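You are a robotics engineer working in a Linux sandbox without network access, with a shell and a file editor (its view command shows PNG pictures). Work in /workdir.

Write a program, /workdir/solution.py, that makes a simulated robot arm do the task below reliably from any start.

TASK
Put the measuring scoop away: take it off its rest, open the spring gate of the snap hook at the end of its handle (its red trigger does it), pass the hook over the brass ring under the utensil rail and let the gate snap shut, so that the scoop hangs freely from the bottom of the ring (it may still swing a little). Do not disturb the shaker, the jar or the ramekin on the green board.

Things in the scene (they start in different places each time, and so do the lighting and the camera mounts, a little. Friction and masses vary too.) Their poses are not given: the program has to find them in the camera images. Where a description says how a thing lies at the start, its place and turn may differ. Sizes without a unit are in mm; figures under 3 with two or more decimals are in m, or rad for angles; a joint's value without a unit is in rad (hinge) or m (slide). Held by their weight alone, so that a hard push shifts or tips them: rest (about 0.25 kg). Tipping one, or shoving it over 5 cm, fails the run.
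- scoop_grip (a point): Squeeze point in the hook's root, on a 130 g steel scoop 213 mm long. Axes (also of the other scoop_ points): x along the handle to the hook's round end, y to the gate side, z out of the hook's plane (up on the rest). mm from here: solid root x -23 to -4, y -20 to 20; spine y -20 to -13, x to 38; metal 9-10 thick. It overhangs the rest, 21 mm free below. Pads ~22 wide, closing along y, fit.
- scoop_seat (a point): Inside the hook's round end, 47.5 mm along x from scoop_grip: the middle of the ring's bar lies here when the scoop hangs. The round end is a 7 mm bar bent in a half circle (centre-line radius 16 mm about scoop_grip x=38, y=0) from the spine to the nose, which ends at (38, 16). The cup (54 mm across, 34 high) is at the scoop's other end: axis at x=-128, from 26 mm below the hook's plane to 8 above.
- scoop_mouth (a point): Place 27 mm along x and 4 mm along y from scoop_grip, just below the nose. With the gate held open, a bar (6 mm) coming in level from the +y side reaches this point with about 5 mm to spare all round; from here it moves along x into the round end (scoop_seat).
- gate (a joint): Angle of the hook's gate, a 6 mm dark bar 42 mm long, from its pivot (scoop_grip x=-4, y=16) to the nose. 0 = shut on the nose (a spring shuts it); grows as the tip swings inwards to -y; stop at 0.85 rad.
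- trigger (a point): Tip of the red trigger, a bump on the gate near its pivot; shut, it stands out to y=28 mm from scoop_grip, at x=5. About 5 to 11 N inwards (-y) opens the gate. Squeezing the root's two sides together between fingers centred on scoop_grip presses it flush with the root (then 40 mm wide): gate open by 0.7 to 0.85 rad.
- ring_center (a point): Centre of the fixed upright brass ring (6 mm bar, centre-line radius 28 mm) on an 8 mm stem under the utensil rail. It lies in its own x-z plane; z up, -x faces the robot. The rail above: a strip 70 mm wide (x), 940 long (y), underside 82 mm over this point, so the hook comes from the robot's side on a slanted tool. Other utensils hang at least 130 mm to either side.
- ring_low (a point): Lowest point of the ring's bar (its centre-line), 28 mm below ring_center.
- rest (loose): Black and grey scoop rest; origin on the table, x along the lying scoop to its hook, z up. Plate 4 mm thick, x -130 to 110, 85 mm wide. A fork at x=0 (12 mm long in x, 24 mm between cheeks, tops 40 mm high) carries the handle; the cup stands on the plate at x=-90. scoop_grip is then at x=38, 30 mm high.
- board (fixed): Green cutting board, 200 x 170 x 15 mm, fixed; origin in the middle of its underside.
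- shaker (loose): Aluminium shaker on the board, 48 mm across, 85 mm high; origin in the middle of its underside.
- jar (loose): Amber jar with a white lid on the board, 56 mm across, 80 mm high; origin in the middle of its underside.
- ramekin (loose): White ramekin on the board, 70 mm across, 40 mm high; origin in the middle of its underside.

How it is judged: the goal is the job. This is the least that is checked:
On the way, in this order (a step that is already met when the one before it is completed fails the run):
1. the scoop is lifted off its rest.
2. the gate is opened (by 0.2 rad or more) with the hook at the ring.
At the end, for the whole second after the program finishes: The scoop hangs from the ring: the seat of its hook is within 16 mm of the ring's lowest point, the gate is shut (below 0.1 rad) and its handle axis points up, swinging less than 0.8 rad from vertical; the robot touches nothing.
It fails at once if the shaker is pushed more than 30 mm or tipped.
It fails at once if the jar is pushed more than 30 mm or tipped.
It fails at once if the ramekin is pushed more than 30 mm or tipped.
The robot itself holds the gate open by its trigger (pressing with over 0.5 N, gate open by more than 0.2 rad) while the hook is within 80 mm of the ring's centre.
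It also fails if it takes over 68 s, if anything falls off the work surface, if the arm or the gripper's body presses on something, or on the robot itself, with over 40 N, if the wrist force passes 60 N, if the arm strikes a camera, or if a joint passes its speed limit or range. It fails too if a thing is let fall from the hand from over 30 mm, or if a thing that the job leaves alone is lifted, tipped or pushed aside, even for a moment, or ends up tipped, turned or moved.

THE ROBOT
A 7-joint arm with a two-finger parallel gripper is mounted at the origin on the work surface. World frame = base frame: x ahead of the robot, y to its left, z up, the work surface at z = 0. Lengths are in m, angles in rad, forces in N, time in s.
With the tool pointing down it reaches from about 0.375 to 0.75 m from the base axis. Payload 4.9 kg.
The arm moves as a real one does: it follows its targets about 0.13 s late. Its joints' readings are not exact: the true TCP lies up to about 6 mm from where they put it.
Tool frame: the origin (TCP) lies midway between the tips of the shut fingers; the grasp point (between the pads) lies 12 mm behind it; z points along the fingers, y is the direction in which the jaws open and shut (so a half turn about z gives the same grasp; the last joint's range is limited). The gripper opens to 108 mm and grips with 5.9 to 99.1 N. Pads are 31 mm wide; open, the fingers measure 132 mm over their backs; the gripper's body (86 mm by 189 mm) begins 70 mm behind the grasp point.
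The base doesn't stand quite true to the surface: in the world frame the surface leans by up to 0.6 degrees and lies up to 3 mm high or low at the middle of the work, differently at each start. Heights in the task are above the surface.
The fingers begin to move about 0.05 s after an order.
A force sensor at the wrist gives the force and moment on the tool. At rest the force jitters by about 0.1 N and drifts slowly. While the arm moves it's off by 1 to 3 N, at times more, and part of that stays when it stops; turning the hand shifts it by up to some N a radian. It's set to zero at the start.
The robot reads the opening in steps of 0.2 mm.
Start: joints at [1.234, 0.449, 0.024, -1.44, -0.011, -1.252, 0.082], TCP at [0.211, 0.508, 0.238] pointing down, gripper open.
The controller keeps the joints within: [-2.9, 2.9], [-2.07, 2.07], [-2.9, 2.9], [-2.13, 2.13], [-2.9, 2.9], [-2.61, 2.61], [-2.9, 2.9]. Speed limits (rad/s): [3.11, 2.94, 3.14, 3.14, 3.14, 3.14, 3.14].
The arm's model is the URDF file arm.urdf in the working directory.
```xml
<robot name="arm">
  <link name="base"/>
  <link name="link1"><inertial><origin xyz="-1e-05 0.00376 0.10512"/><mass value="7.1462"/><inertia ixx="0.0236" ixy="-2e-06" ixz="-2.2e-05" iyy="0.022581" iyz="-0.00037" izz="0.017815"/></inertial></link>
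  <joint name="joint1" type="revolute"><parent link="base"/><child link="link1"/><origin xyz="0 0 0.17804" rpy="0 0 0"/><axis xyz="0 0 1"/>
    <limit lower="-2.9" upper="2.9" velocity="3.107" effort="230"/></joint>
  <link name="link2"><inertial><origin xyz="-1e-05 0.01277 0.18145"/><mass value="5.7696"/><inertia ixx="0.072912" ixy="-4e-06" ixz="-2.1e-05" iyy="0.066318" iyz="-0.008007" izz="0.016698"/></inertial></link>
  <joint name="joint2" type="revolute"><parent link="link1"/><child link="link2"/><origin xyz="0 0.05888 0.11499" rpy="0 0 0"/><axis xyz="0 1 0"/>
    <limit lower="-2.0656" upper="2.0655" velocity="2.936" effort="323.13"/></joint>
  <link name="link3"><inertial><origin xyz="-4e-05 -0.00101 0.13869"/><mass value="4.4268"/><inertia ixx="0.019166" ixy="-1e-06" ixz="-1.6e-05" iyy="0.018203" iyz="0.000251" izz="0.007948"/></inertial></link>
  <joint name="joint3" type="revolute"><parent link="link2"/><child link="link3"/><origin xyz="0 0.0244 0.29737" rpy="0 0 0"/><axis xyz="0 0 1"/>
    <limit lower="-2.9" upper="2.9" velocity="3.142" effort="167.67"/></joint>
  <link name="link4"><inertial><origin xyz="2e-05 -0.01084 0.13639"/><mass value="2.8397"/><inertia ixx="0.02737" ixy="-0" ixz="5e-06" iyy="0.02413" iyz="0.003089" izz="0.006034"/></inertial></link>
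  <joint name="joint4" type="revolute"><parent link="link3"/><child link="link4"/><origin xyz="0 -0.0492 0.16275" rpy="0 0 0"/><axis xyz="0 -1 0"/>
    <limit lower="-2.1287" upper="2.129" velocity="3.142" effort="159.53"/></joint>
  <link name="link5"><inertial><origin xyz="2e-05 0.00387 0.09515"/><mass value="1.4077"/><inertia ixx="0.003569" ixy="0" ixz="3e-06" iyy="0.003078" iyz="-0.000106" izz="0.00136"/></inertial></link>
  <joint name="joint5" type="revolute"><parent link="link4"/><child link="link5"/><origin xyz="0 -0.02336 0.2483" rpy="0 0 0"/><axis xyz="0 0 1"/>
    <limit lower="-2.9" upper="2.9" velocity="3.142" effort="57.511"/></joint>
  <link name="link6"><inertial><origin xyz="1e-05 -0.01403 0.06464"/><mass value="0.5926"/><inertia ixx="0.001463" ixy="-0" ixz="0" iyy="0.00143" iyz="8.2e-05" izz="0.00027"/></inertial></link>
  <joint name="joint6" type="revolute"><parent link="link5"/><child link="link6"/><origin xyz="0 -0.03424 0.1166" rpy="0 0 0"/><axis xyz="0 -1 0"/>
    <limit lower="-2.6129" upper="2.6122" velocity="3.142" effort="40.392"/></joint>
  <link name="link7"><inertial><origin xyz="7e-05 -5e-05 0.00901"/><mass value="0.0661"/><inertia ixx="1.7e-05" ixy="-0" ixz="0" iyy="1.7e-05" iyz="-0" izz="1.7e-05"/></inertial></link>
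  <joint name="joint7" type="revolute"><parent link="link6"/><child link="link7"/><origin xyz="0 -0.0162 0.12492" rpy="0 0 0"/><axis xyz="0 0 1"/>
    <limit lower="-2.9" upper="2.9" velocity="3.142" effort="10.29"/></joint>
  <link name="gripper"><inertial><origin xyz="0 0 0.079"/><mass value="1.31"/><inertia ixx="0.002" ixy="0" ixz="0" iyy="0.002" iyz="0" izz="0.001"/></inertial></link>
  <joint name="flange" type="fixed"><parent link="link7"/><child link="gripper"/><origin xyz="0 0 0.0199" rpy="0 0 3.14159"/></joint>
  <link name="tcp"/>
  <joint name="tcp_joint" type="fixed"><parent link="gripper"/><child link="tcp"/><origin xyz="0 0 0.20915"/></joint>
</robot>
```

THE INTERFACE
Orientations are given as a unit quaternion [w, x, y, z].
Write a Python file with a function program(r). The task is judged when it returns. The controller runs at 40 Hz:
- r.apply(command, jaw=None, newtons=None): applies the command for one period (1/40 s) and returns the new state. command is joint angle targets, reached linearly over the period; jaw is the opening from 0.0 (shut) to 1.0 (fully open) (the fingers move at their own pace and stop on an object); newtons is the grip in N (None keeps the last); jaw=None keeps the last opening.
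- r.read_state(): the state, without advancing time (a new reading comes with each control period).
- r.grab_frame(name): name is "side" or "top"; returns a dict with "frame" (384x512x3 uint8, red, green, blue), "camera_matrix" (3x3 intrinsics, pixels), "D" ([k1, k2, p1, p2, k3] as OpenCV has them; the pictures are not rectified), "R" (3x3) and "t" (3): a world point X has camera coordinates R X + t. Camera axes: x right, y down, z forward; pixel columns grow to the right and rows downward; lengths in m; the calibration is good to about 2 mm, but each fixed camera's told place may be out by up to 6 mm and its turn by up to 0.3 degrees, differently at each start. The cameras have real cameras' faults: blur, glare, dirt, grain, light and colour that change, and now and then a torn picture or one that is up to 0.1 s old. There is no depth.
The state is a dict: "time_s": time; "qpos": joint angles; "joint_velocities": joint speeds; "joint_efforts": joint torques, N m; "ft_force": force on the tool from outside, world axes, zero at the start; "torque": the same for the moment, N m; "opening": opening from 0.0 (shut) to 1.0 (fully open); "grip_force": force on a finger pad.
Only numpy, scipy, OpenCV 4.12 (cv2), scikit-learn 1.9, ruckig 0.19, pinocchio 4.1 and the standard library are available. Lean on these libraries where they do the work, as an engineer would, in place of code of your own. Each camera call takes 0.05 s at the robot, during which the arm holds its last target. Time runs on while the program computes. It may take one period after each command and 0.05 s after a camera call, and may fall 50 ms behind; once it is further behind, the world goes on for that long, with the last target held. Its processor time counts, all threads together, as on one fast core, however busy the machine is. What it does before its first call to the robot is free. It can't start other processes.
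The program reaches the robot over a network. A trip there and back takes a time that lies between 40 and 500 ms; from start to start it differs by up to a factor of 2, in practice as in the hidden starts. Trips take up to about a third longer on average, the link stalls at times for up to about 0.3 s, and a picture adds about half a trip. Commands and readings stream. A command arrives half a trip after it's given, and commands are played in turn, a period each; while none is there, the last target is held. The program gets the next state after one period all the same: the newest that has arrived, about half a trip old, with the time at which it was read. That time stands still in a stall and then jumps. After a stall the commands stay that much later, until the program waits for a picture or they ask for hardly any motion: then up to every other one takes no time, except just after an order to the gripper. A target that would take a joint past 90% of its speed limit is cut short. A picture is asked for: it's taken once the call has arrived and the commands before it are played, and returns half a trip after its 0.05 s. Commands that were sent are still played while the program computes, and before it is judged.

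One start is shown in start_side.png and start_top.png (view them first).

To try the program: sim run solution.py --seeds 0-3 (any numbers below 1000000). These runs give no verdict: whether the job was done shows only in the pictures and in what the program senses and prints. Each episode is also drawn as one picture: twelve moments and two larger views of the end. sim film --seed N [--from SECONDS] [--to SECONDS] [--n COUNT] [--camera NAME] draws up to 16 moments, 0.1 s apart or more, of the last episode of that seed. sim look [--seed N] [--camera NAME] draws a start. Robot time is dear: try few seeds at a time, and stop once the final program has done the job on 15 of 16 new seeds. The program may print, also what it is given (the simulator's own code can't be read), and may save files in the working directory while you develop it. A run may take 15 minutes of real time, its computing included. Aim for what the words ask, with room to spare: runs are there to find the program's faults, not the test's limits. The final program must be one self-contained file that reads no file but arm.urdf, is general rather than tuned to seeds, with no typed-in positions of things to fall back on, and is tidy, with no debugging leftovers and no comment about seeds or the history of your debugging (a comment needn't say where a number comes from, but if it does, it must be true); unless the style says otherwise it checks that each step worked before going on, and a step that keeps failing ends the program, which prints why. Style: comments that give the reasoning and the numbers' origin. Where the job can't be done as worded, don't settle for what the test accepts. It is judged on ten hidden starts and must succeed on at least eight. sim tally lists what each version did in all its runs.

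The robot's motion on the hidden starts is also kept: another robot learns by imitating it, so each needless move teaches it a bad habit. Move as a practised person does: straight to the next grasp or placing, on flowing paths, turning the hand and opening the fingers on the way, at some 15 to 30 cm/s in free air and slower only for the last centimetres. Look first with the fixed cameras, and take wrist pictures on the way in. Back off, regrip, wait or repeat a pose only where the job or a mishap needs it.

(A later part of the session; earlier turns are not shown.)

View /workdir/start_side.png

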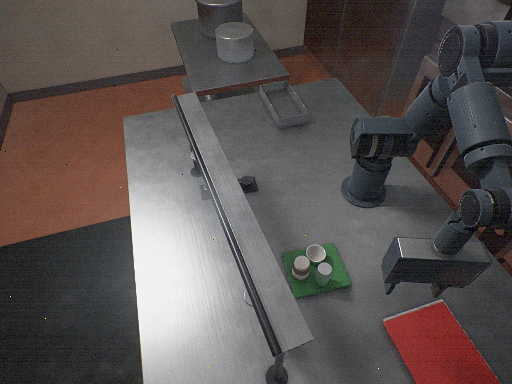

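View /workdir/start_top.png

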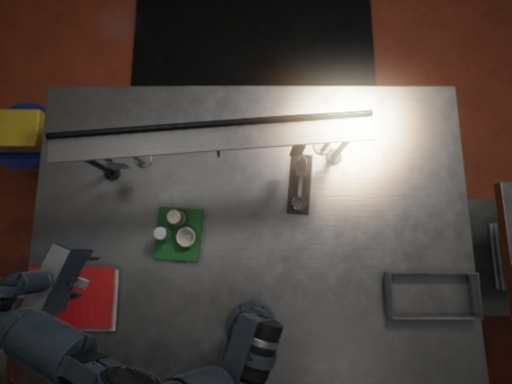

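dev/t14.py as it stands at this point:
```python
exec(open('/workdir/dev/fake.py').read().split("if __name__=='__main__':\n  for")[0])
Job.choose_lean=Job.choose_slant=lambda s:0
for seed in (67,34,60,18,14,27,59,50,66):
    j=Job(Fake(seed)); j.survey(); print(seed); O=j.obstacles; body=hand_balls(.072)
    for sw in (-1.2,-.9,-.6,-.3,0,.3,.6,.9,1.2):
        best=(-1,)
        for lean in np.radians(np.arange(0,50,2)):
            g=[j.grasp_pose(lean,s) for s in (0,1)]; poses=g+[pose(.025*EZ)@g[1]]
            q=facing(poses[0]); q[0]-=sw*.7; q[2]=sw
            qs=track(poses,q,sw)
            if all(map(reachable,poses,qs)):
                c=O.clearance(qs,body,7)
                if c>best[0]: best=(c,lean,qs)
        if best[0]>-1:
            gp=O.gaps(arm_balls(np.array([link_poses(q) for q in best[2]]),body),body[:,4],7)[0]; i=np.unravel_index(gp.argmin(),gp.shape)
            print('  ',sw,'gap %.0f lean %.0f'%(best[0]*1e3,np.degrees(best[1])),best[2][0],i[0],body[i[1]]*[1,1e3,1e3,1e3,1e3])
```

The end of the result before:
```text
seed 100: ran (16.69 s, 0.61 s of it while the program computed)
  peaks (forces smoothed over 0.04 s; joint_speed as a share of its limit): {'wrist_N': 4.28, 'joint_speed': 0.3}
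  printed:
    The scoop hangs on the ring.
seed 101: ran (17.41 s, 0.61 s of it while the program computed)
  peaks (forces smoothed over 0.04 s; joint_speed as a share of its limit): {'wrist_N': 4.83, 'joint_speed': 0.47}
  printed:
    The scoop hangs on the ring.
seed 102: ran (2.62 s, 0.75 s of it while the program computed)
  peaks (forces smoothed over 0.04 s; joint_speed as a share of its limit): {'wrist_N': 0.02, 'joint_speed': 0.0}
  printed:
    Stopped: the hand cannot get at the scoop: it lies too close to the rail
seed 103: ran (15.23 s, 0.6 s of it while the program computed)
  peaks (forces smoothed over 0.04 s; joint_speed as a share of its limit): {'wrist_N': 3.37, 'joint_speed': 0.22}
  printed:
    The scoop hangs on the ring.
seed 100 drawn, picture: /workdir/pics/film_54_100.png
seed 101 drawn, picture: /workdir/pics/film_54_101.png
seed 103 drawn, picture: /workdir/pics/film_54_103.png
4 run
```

```bash
cd /workdir && sim look --seed 102; ls -t pics | head -5; cat dev/fake.py dev/base.py dev/cap.py
```

View /workdir/pics/film_54_100.png

```text
picture: /workdir/pics/look_66.png
look_66.png
film_54_103.png
film_54_101.png
film_54_100.png
film_50_4.png
exec(open('/workdir/dev/base.py').read())
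Job.sight_hand=lambda s:s.first_pictures; Scene.measure_hook=lambda s,p:1
class Fake:
    def __init__(s,seed): s.d=pickle.load(open(f'data/s{seed}.pkl','rb')); s.q=Q0; s.o=1; s.log=[Q0]; s.f=0
    def read_state(s): return dict(qpos=s.q,joint_velocities=np.zeros(7),ft_force=s.f*EZ,opening=s.o,grip_force=50,time_s=len(s.log)*DT)
    def apply(s,q,jaw=None,newtons=None):
        s.q=np.array(q); s.log.append(s.q)
        if newtons==LIGHT_N: s.f=3
        if jaw is not None: s.o=max(jaw,40/108)
        return s.read_state()
    def grab_frame(s,n): return s.d[n][0]
for seed in list(map(int,sys.argv[1:])) or sorted(int(f[6:-4]) for f in glob.glob('data/s*.pkl')):
    r=Fake(seed); j=Job(r); o=f'{seed}: '
    for n in ('survey','reach','pick','carry','hang','release'):
        i=len(r.log); t0=time.time()
        try: getattr(j,n)()
        except Failure as e: o+=str(e); break
        t=time.time()-t0
        if n=='survey': o+=f'cpu {t:.2f} lean {np.degrees(j.lean):.0f} b{j.back*1e3:.0f} slant {np.degrees(j.slant):.0f}|'; continue
        Q=np.array(r.log[i-1:]); P=np.array([tool_pose(q)[:3,3] for q in Q]); L=np.linalg.norm(np.diff(P,axis=0),axis=1)
        body=laden_balls(j.scene.grasp) if n=='carry' else hand_balls(.072 if n in('reach','pick','release') else .04)
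        if n=='hang': del j.obstacles.boxes[1]
        o+=f' {n} {len(Q)*DT:.1f}s'+(f' cpu{t:.2f} L{L.sum()/np.linalg.norm(P[0]-P[-1]):.2f}' if n in('reach','carry') else '')+f' c{j.obstacles.clearance(Q+j.scene.x[Scene.JOINTS],body)*1e3:.0f} w{abs(np.diff(Q,axis=0)).max()/DT:.1f}|'
    print(o,abs(np.array(r.log)).max(0)[2:])
    if len(sys.argv)>1 and len(sys.argv)<7:
        Q=np.array(r.log); print('  q4 min at',Q[:,3].argmin()*DT,Q[:,3].min(),'of',len(Q)*DT)
        b=hand_balls(.04); g=j.obstacles.gaps(ball_centres(np.array([link_poses(q+j.scene.x[Scene.JOINTS]) for q in Q]),b),b[:,4],False)[0]; i=np.unravel_index(g.argmin(),g.shape); print('  gap',g.min(),i[0]*DT,b[i[1]]*1e3,tool_pose(Q[i[0]])[:3,3])
import os,sys,time,pickle,glob; os.chdir('/workdir')
exec(''.join(open(f'dev/{n}.py').read() for n in ('p1_head','p2_vision','p3_plan','p4_task')))
np.set_printoptions(precision=2,suppress=True,linewidth=200)
Q0=np.array([1.2342,0.44993,0.02435,-1.4405,-0.01105,-1.25233,0.0816])
def save(n,im): cv2.imwrite('/workdir/pics/'+n+'.png',np.ascontiguousarray(im[...,::-1]))
import pickle, numpy as np
def program(r):
    out={'top':[], 'side':[]}
    for i in range(2):
        for n in (out if i else ["top"]):
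            out[n].append(r.grab_frame(n))
    k='%06d'%(abs(out['top'][0]['t'][0])*1e9%1e6)
    pickle.dump(out,open(f'/workdir/data/c{k}.pkl','wb')); print('saved',k, r.read_state()['time_s'])
```

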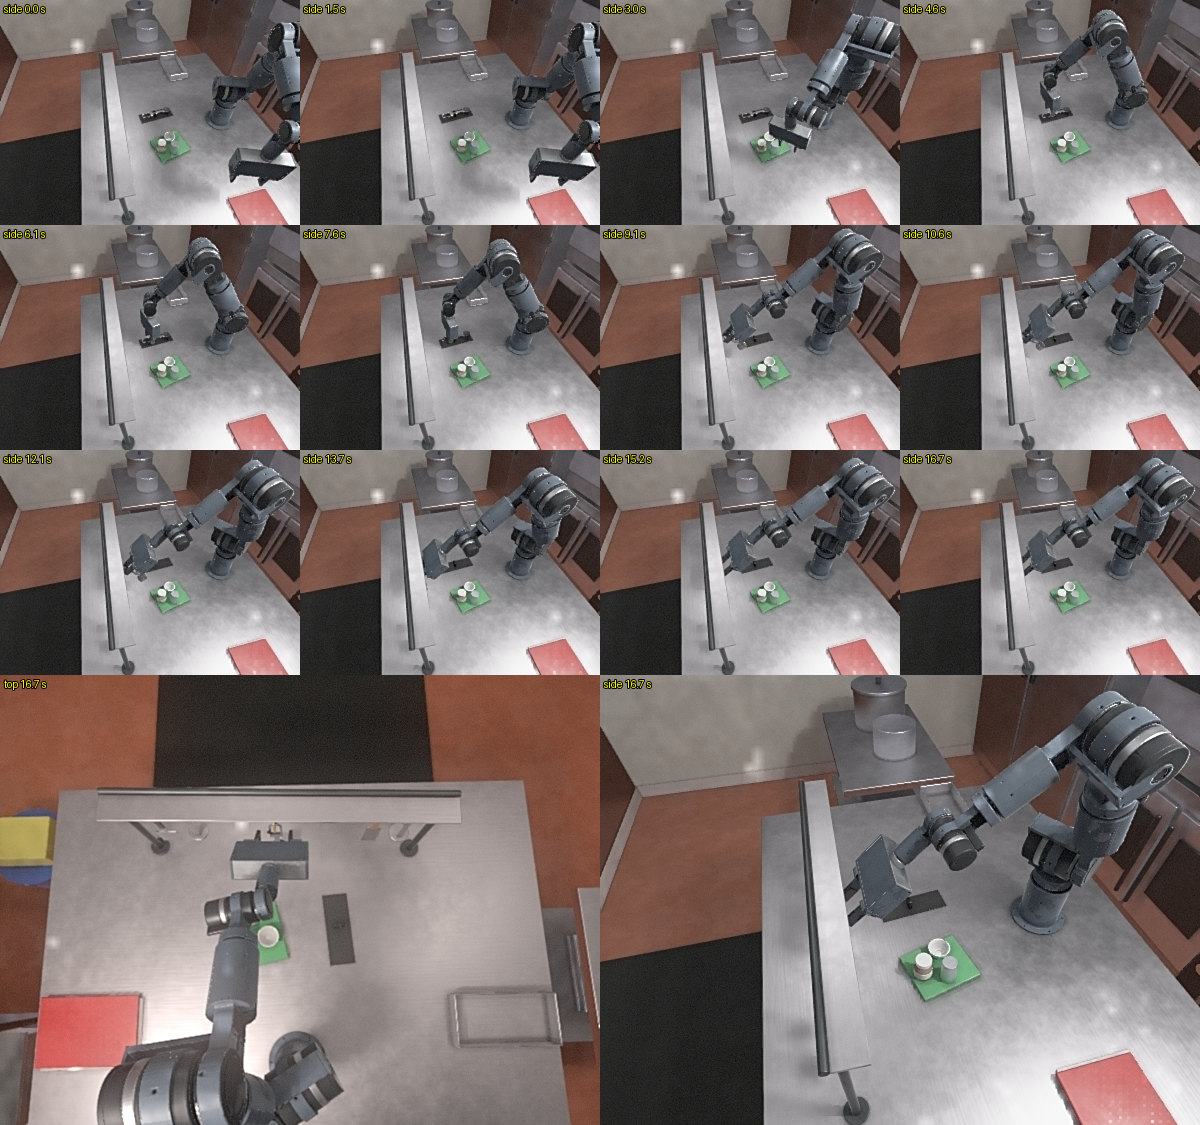

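View /workdir/pics/look_66.png

```bash
cd /workdir && sim run dev/cap.py --seeds 102 | tee log.txt; k=$(grep -o 'saved [0-9]*' log.txt | cut -d' ' -f2); mv data/c$k.pkl data/s102.pkl; python dev/fake.py 102
```

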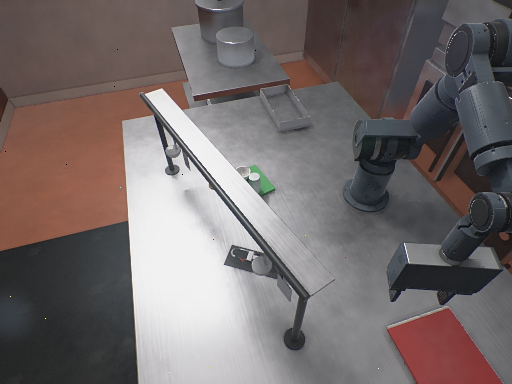

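```text
seed 102: ran (1.87 s)
  peaks (forces smoothed over 0.04 s; joint_speed as a share of its limit): {'wrist_N': 0.02, 'joint_speed': 0.0}
  printed:
    saved 942671 0.5083
1 run
102: the hand cannot get at the scoop: it lies too close to the rail [0.02 1.44 0.01 1.25 0.08]
  q4 min at 0.0 -1.4405 of 0.025
  gap 0.1292600905136662 0.0 [7000.   24.   92. -154.    3.] [0.21 0.51 0.24]
```

```bash
cd /workdir && cat > dev/t18.py <<'F'
exec(open('/workdir/dev/fake.py').read().split('for seed in')[0])
seed=int(sys.argv[1]); r=Fake(seed); j=Job(r); P=j.robot.look(2); j.read_scene(P); S=j.scene
print('rail',S.x[S.RAIL]*[1e3,1e3,57.3],'rest',S.x[S.REST]*[1e3,1e3,57.3],'ring',j.ring_y)
T=np.linalg.inv(S.pose_of('rail'))@S.pose_of('scoop'); print('grip in rail',T[:3,3]*1e3,np.degrees(np.arctan2(T[1,0],T[0,0])))
save('a',np.hstack([cv2.resize(np.uint8(p.rgb),None,fx=1.8,fy=1.8,interpolation=cv2.INTER_CUBIC) for p in P]))
body=hand_balls(.072); heights=np.linspace(0,1,4); stages=[(0,h) for h in heights[::-1]]+[(1,h) for h in heights]
for swivel in (None,0.,-.3,.3,-.6,.6,-.9,.9):
  for lean in np.radians([16,24,32,40,48,56]):
    start=posture_for(j.at_scoop(lean,0,1),swivel); back=HOVER*np.tan(lean)
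    poses=[j.at_scoop(lean,*s,back) for s in stages]; path=track(poses,start)
    g=j.obstacles.gaps(ball_centres(np.array([link_poses(q) for q in path]),body),body[:,4],False)[0]; i=np.unravel_index(g.argmin(),g.shape)
    c=local(S.pose_of('rail'),ball_centres(link_poses(path[i[0]]),body)[i[1]])
    print(swivel,round(np.degrees(lean)),reachable(poses,path),round(abs(np.diff(path,axis=0)).max(),2),'gap %.0f'%(g.min()*1e3),i[0],body[i[1]][0],(body[i[1]][1:]*1e3).round(),(c*1e3).round(),path[0])
F
python dev/t18.py 102
```

View /workdir/pics/a.png

```text
rail [602.21  20.64  16.92] rest [524.62 165.22 -34.34] ring -0.007868310439506386
grip in rail [ -8.16 131.1   30.  ] -51.26971149508282
None 16 True 0.09 gap -8 7 7.0 [ -24.  -92. -207.    3.] [  9. 257. 248.] [ 0.63  0.67 -0.23 -1.8  -0.16 -0.52  1.07]
None 24 True 0.08 gap -18 1 7.0 [   0.  -92. -154.    3.] [ 10. 247. 183.] [ 0.87  0.74 -0.44 -1.88 -0.18 -0.36  1.21]
None 32 True 0.11 gap -28 6 7.0 [   0.  -92. -154.    3.] [  9. 257. 174.] [ 1.1   0.87 -0.65 -1.93 -0.12 -0.22  1.29]
None 40 True 0.14 gap -26 6 7.0 [  24.  -92. -154.    3.] [  7. 259. 177.] [ 1.29  1.04 -0.8  -1.98 -0.03 -0.11  1.38]
None 48 True 0.17 gap -9 5 7.0 [  24.  -92. -154.    3.] [  1. 267. 153.] [ 1.45  1.23 -0.91 -2.01  0.04 -0.05  1.5 ]
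None 56 True 0.19 gap 14 6 7.0 [  24.  -92. -128.    3.] [-11. 281. 137.] [ 1.6   1.42 -0.98 -2.02  0.07 -0.05  1.67]
0.0 16 True 0.09 gap -8 7 7.0 [ -24.  -92. -207.    3.] [  9. 257. 248.] [ 0.47  0.6  -0.01 -1.88 -0.44 -0.53  1.31]
0.0 24 True 0.09 gap -18 1 7.0 [   0.  -92. -154.    3.] [ 10. 247. 183.] [ 0.54  0.59 -0.01 -2.03 -0.89 -0.44  1.81]
0.0 32 False 0.22 gap -28 6 7.0 [   0.  -92. -154.    3.] [  9. 257. 174.] [ 0.57  0.59  0.01 -2.15 -1.39 -0.49  2.34]
0.0 40 False 0.23 gap -26 6 7.0 [  24.  -92. -154.    3.] [  7. 259. 177.] [ 0.63  0.63  0.02 -2.22 -1.66 -0.63  2.69]
0.0 48 False 0.23 gap -9 5 7.0 [  24.  -92. -154.    3.] [  1. 267. 153.] [ 0.71  0.69  0.03 -2.27 -1.77 -0.8   2.91]
0.0 56 False 0.21 gap 14 6 7.0 [  24.  -92. -128.    3.] [-11. 281. 137.] [ 0.81  0.78  0.05 -2.3  -1.77 -0.99  3.06]
-0.3 16 True 0.1 gap -8 7 7.0 [ -24.  -92. -207.    3.] [  9. 257. 248.] [ 0.69  0.7  -0.31 -1.78 -0.05 -0.53  0.98]
-0.3 24 True 0.08 gap -18 1 7.0 [   0.  -92. -154.    3.] [ 10. 247. 183.] [ 0.78  0.68 -0.32 -1.93 -0.45 -0.36  1.43]
-0.3 32 True 0.24 gap -28 6 7.0 [   0.  -92. -154.    3.] [  9. 257. 174.] [ 0.82  0.68 -0.31 -2.09 -1.19 -0.32  2.21]
-0.3 40 False 0.35 gap -26 6 7.0 [  24.  -92. -154.    3.] [  7. 259. 177.] [ 0.86  0.7  -0.28 -2.17 -1.63 -0.44  2.71]
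-0.3 48 False 0.31 gap -9 5 7.0 [  24.  -92. -154.    3.] [  1. 267. 153.] [ 0.95  0.76 -0.28 -2.22 -1.76 -0.6   2.96]
-0.3 56 True 0.2 gap 14 6 7.0 [  24.  -92. -128.    3.] [-11. 281. 137.] [ 1.6   1.44 -1.01 -1.97  0.47 -0.1   1.27]
0.3 16 True 0.08 gap -8 7 7.0 [ -24.  -92. -207.    3.] [  9. 257. 248.] [ 0.24  0.56  0.29 -1.97 -0.72 -0.59  1.55]
0.3 24 False 0.1 gap -18 1 7.0 [   0.  -92. -154.    3.] [ 10. 247. 183.] [ 0.29  0.55  0.3  -2.1  -1.12 -0.56  1.99]
0.3 32 False 0.16 gap -28 6 7.0 [   0.  -92. -154.    3.] [  9. 257. 174.] [ 0.33  0.56  0.31 -2.21 -1.47 -0.64  2.39]
0.3 40 False 0.18 gap -26 6 7.0 [  24.  -92. -154.    3.] [  7. 259. 177.] [ 0.4   0.6   0.32 -2.28 -1.68 -0.8   2.67]
0.3 48 False 0.18 gap -9 5 7.0 [  24.  -92. -154.    3.] [  1. 267. 153.] [ 0.48  0.67  0.33 -2.33 -1.77 -0.99  2.87]
0.3 56 False 0.18 gap 14 6 7.0 [  24.  -92. -128.    3.] [-11. 281. 137.] [ 0.58  0.77  0.35 -2.35 -1.78 -1.2   3.03]
-0.6 16 True 0.11 gap -28 6 5.0 [ 0. 78.  0. 46.] [-52. 299. 366.] [ 0.85  0.83 -0.61 -1.68  0.39 -0.59  0.62]
-0.6 24 True 0.1 gap -18 1 7.0 [   0.  -92. -154.    3.] [ 10. 247. 183.] [ 0.97  0.83 -0.62 -1.8   0.22 -0.4   0.86]
-0.6 32 True 0.11 gap -28 6 7.0 [   0.  -92. -154.    3.] [  9. 257. 174.] [ 1.08  0.85 -0.62 -1.96 -0.27 -0.21  1.43]
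-0.6 40 True 0.16 gap -26 6 7.0 [  24.  -92. -154.    3.] [  7. 259. 177.] [ 1.28  1.02 -0.78 -2.02 -0.37 -0.08  1.71]
-0.6 48 True 0.17 gap -9 5 7.0 [  24.  -92. -154.    3.] [  1. 267. 153.] [ 1.45  1.23 -0.91 -2.01  0.05 -0.05  1.49]
-0.6 56 True 0.19 gap 14 6 7.0 [  24.  -92. -128.    3.] [-11. 281. 137.] [ 1.6   1.43 -0.99 -2.    0.22 -0.07  1.52]
0.6 16 True 0.08 gap -8 7 7.0 [ -24.  -92. -207.    3.] [  9. 257. 248.] [ 0.01  0.55  0.6  -2.04 -0.92 -0.68  1.73]
0.6 24 False 0.08 gap -18 1 7.0 [   0.  -92. -154.    3.] [ 10. 247. 183.] [ 0.05  0.54  0.6  -2.16 -1.24 -0.69  2.1 ]
0.6 32 False 0.12 gap -28 6 7.0 [   0.  -92. -154.    3.] [  9. 257. 174.] [ 0.11  0.57  0.61 -2.26 -1.51 -0.8   2.42]
0.6 40 False 0.14 gap -26 6 7.0 [  24.  -92. -154.    3.] [  7. 259. 177.] [ 0.18  0.62  0.62 -2.33 -1.68 -0.96  2.66]
0.6 48 False 0.15 gap -9 5 7.0 [  24.  -92. -154.    3.] [  1. 267. 153.] [ 0.27  0.7   0.63 -2.38 -1.76 -1.17  2.84]
0.6 56 False 0.15 gap 14 6 7.0 [  24.  -92. -128.    3.] [-11. 281. 137.] [ 0.37  0.81  0.65 -2.4  -1.77 -1.41  3.  ]
-0.9 16 True 0.13 gap -50 7 5.0 [ 0. 78.  0. 46.] [-31. 296. 385.] [ 0.96  1.   -0.91 -1.6   0.81 -0.74  0.3 ]
-0.9 24 True 0.14 gap -18 1 7.0 [   0.  -92. -154.    3.] [ 10. 247. 183.] [ 1.08  1.01 -0.91 -1.7   0.79 -0.55  0.39]
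-0.9 32 True 0.14 gap -28 6 7.0 [   0.  -92. -154.    3.] [  9. 257. 174.] [ 1.2   1.05 -0.92 -1.79  0.75 -0.37  0.52]
-0.9 40 True 0.16 gap -26 6 7.0 [  24.  -92. -154.    3.] [  7. 259. 177.] [ 1.32  1.13 -0.93 -1.88  0.65 -0.22  0.73]
-0.9 48 True 0.17 gap -9 5 7.0 [  24.  -92. -154.    3.] [  1. 267. 153.] [ 1.45  1.24 -0.92 -1.98  0.2  -0.07  1.34]
-0.9 56 True 0.19 gap 14 6 7.0 [  24.  -92. -128.    3.] [-11. 281. 137.] [ 1.6   1.43 -0.99 -2.    0.22 -0.07  1.52]
0.9 16 False 0.09 gap -8 7 7.0 [ -24.  -92. -207.    3.] [  9. 257. 248.] [-0.21  0.59  0.9  -2.1  -1.06 -0.81  1.87]
0.9 24 False 0.07 gap -18 1 7.0 [   0.  -92. -154.    3.] [ 10. 247. 183.] [-0.16  0.59  0.91 -2.21 -1.31 -0.85  2.17]
0.9 32 False 0.1 gap -28 6 7.0 [   0.  -92. -154.    3.] [  9. 257. 174.] [-0.1   0.62  0.91 -2.3  -1.52 -0.97  2.43]
0.9 40 False 0.11 gap -26 6 7.0 [  24.  -92. -154.    3.] [  7. 259. 177.] [-0.02  0.68  0.92 -2.37 -1.66 -1.15  2.64]
0.9 48 False 0.12 gap -9 5 7.0 [  24.  -92. -154.    3.] [  1. 267. 153.] [ 0.07  0.78  0.93 -2.42 -1.74 -1.38  2.81]
0.9 56 False 0.13 gap 14 6 7.0 [  24.  -92. -128.    3.] [-11. 281. 137.] [ 0.17  0.91  0.94 -2.45 -1.76 -1.64  2.95]
```

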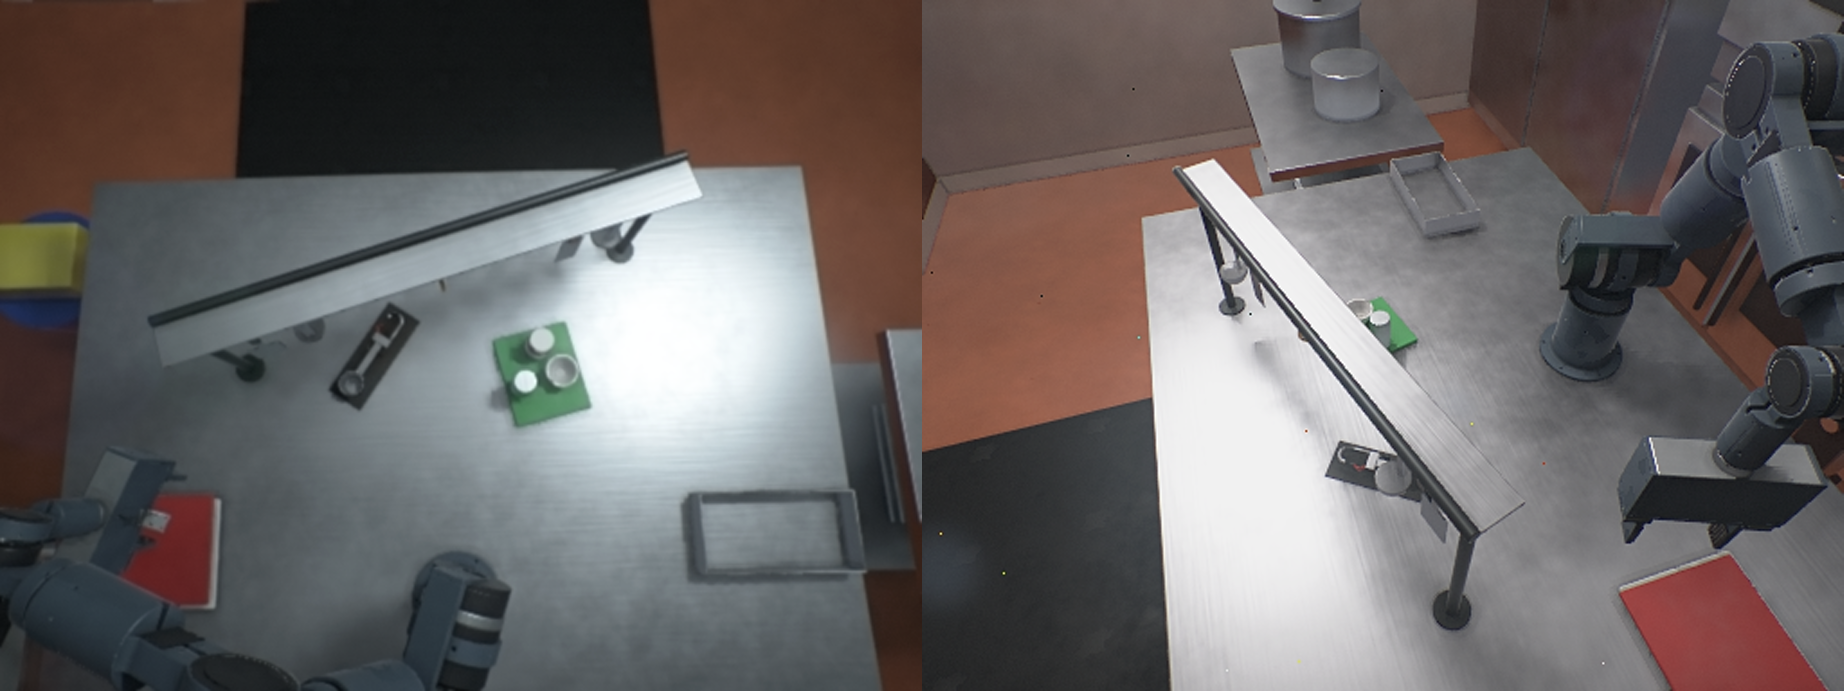

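```bash
cd /workdir && cat > dev/t19.py <<'F'
exec(open('/workdir/dev/fake.py').read().split('for seed in')[0])
seed=int(sys.argv[1]); r=Fake(seed); j=Job(r); P=j.robot.look(2); j.read_scene(P); S=j.scene
body=hand_balls(.072); heights=np.linspace(0,1,4); stages=[(0,h) for h in heights[::-1]]+[(1,h) for h in heights]
n=-S.pose_of('rail')[:3,0]
for swivel in (None,0.,.3,.6):
 for lean in np.radians([8,12,16,20,24]):
  for out in (0,.02,.04):
    poses=[pose(n*out*s[1]**2)@j.at_scoop(lean,*s,0) for s in stages]; start=posture_for(poses[0],swivel); path=track(poses,start)
    g=j.obstacles.gaps(ball_centres(np.array([link_poses(q) for q in path]),body),body[:,4],False)[0]; i=np.unravel_index(g.argmin(),g.shape)
    print(swivel,round(np.degrees(lean)),out,reachable(poses,path),(g.min(1)*1e3).round(),body[i[1]][0],(body[i[1]][1:]*1e3).round())
F
python dev/t19.py 102
```

```text
None 8 0 True [-30. -30. -30. -29. -32. -35. -35. -35.] 5.0 [ 0. 55.  0. 46.]
None 8 0.02 True [-10. -21. -27. -29. -32. -32. -26. -15.] 5.0 [ 0. 55.  0. 46.]
None 8 0.04 True [ 10. -12. -25. -29. -32. -30. -16.   6.] 5.0 [  0. -18.   0.  36.]
None 12 0 True [-13. -13. -13. -11. -17. -19. -19. -19.] 5.0 [  0. -18.   0.  36.]
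None 12 0.02 True [  5.  -4. -10. -11. -17. -17. -10.   1.] 5.0 [  0. -18.   0.  36.]
None 12 0.04 True [ 13.   5.  -8. -11. -17. -15.  -1.  14.] 5.0 [  0. -18.   0.  36.]
None 16 0 True [-5. -5. -5. -5. -2. -5. -5. -5.] 7.0 [ -24.  -92. -207.    3.]
None 16 0.02 True [ 5. -0. -5. -5. -2. -2.  1.  1.] 7.0 [ -24.  -92. -207.    3.]
None 16 0.04 True [15.  2. -5. -5. -2. -0.  1. 14.] 7.0 [ -24.  -92. -207.    3.]
None 20 0 True [-0. -6. -9. -7. -9. -9. -9. -9.] 7.0 [   0.  -92. -154.    3.]
None 20 0.02 True [ 5. -6. -9. -7. -9. -9. -7.  4.] 7.0 [   0.  -92. -154.    3.]
None 20 0.04 True [14. -4. -9. -7. -9. -9.  1. 13.] 7.0 [   0.  -92. -154.    3.]
None 24 0 True [ -7. -14. -16. -11.  -6.  -9.  -7.  -3.] 7.0 [   0.  -92. -154.    3.]
None 24 0.02 True [  1. -11. -16. -11.  -6.  -9.  -7.  -1.] 7.0 [   0.  -92. -154.    3.]
None 24 0.04 True [ 11.  -7. -15. -11.  -6.  -9.  -7.   9.] 7.0 [   0.  -92. -154.    3.]
0.0 8 0 True [-30. -30. -30. -29. -32. -34. -34. -34.] 5.0 [  0. -18.   0.  36.]
0.0 8 0.02 True [-10. -21. -27. -29. -32. -32. -25. -14.] 5.0 [  0. -18.   0.  36.]
0.0 8 0.04 True [ 10. -12. -25. -29. -32. -30. -16.   6.] 5.0 [  0. -18.   0.  36.]
0.0 12 0 True [-13. -13. -13. -12. -18. -19. -19. -19.] 5.0 [  0. -18.   0.  36.]
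0.0 12 0.02 True [  5.  -4. -11. -12. -18. -17. -10.   1.] 5.0 [  0. -18.   0.  36.]
0.0 12 0.04 True [ 13.   5.  -9. -12. -18. -15.  -2.  14.] 5.0 [  0. -18.   0.  36.]
0.0 16 0 True [-5. -5. -5. -5. -2. -5. -5. -5.] 7.0 [ -24.  -92. -207.    3.]
0.0 16 0.02 True [ 5. -0. -5. -5. -2. -3.  1.  1.] 7.0 [ -24.  -92. -207.    3.]
0.0 16 0.04 True [15.  2. -5. -5. -2. -1.  1. 14.] 7.0 [ -24.  -92. -207.    3.]
0.0 20 0 True [-0. -6. -9. -7. -9. -9. -9. -9.] 7.0 [   0.  -92. -154.    3.]
0.0 20 0.02 True [ 5. -6. -9. -7. -9. -9. -7.  4.] 7.0 [   0.  -92. -154.    3.]
0.0 20 0.04 True [14. -4. -9. -7. -9. -9.  1. 13.] 7.0 [   0.  -92. -154.    3.]
0.0 24 0 True [ -7. -14. -16. -11.  -6.  -9.  -7.  -3.] 7.0 [   0.  -92. -154.    3.]
0.0 24 0.02 True [  1. -11. -16. -11.  -6.  -9.  -7.  -1.] 7.0 [   0.  -92. -154.    3.]
0.0 24 0.04 False [ 11.  -7. -15. -11.  -6.  -9.  -7.   9.] 7.0 [   0.  -92. -154.    3.]
0.3 8 0 True [-30. -30. -30. -29. -32. -34. -34. -34.] 5.0 [  0. -18.   0.  36.]
0.3 8 0.02 True [-10. -21. -28. -29. -32. -32. -25. -14.] 5.0 [  0. -18.   0.  36.]
0.3 8 0.04 True [ 10. -12. -26. -29. -32. -30. -17.   6.] 5.0 [  0. -18.   0.  36.]
0.3 12 0 True [-13. -13. -13. -12. -18. -20. -20. -20.] 5.0 [  0. -18.   0.  36.]
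0.3 12 0.02 True [  5.  -4. -11. -12. -18. -18. -11.   0.] 5.0 [  0. -18.   0.  36.]
0.3 12 0.04 True [ 13.   4.  -9. -12. -18. -15.  -2.  14.] 5.0 [  0. -18.   0.  36.]
0.3 16 0 True [-5. -5. -5. -5. -2. -5. -5. -5.] 5.0 [  0. -18.   0.  36.]
0.3 16 0.02 True [ 5. -0. -5. -5. -2. -3.  1.  1.] 7.0 [ -24.  -92. -207.    3.]
0.3 16 0.04 True [15.  2. -5. -5. -2. -1.  1. 14.] 7.0 [ -24.  -92. -207.    3.]
0.3 20 0 True [-0. -6. -9. -7. -9. -9. -9. -9.] 7.0 [   0.  -92. -154.    3.]
0.3 20 0.02 True [ 5. -6. -9. -7. -9. -9. -7.  4.] 7.0 [   0.  -92. -154.    3.]
0.3 20 0.04 False [14. -4. -9. -7. -9. -9.  1. 13.] 7.0 [   0.  -92. -154.    3.]
0.3 24 0 True [ -7. -14. -16. -11.  -6.  -9.  -7.  -3.] 7.0 [   0.  -92. -154.    3.]
0.3 24 0.02 False [  1. -11. -16. -11.  -6.  -9.  -7.  -1.] 7.0 [   0.  -92. -154.    3.]
0.3 24 0.04 False [ 11.  -7. -15. -11.  -6.  -9.  -7.   9.] 7.0 [   0.  -92. -154.    3.]
0.6 8 0 True [-30. -30. -30. -29. -32. -35. -35. -35.] 5.0 [  0. -18.   0.  36.]
0.6 8 0.02 True [-10. -22. -28. -29. -32. -32. -26. -15.] 5.0 [  0. -18.   0.  36.]
0.6 8 0.04 True [ 10. -13. -26. -29. -32. -30. -17.   5.] 5.0 [  0. -18.   0.  36.]
0.6 12 0 True [-14. -14. -14. -12. -18. -20. -20. -20.] 5.0 [  0. -18.   0.  36.]
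0.6 12 0.02 True [  5.  -5. -11. -12. -18. -18. -11.  -0.] 5.0 [  0. -18.   0.  36.]
0.6 12 0.04 True [ 13.   4.  -9. -12. -18. -16.  -2.  14.] 5.0 [  0. -18.   0.  36.]
0.6 16 0 True [-5. -5. -5. -5. -3. -6. -6. -5.] 5.0 [  0. -18.   0.  36.]
0.6 16 0.02 True [ 5. -0. -5. -5. -3. -3.  1.  1.] 7.0 [ -24.  -92. -207.    3.]
0.6 16 0.04 False [15.  2. -5. -5. -3. -1.  1. 14.] 7.0 [ -24.  -92. -207.    3.]
0.6 20 0 False [-0. -6. -9. -7. -9. -9. -9. -9.] 7.0 [   0.  -92. -154.    3.]
0.6 20 0.02 False [ 5. -6. -9. -7. -9. -9. -7.  4.] 7.0 [   0.  -92. -154.    3.]
0.6 20 0.04 False [14. -4. -9. -7. -9. -9.  1. 13.] 7.0 [   0.  -92. -154.    3.]
0.6 24 0 False [ -7. -14. -16. -11.  -6.  -9.  -7.  -3.] 7.0 [   0.  -92. -154.    3.]
0.6 24 0.02 False [  1. -11. -16. -11.  -6.  -9.  -7.  -1.] 7.0 [   0.  -92. -154.    3.]
0.6 24 0.04 False [ 11.  -7. -15. -11.  -6.  -9.  -7.   9.] 7.0 [   0.  -92. -154.    3.]
```

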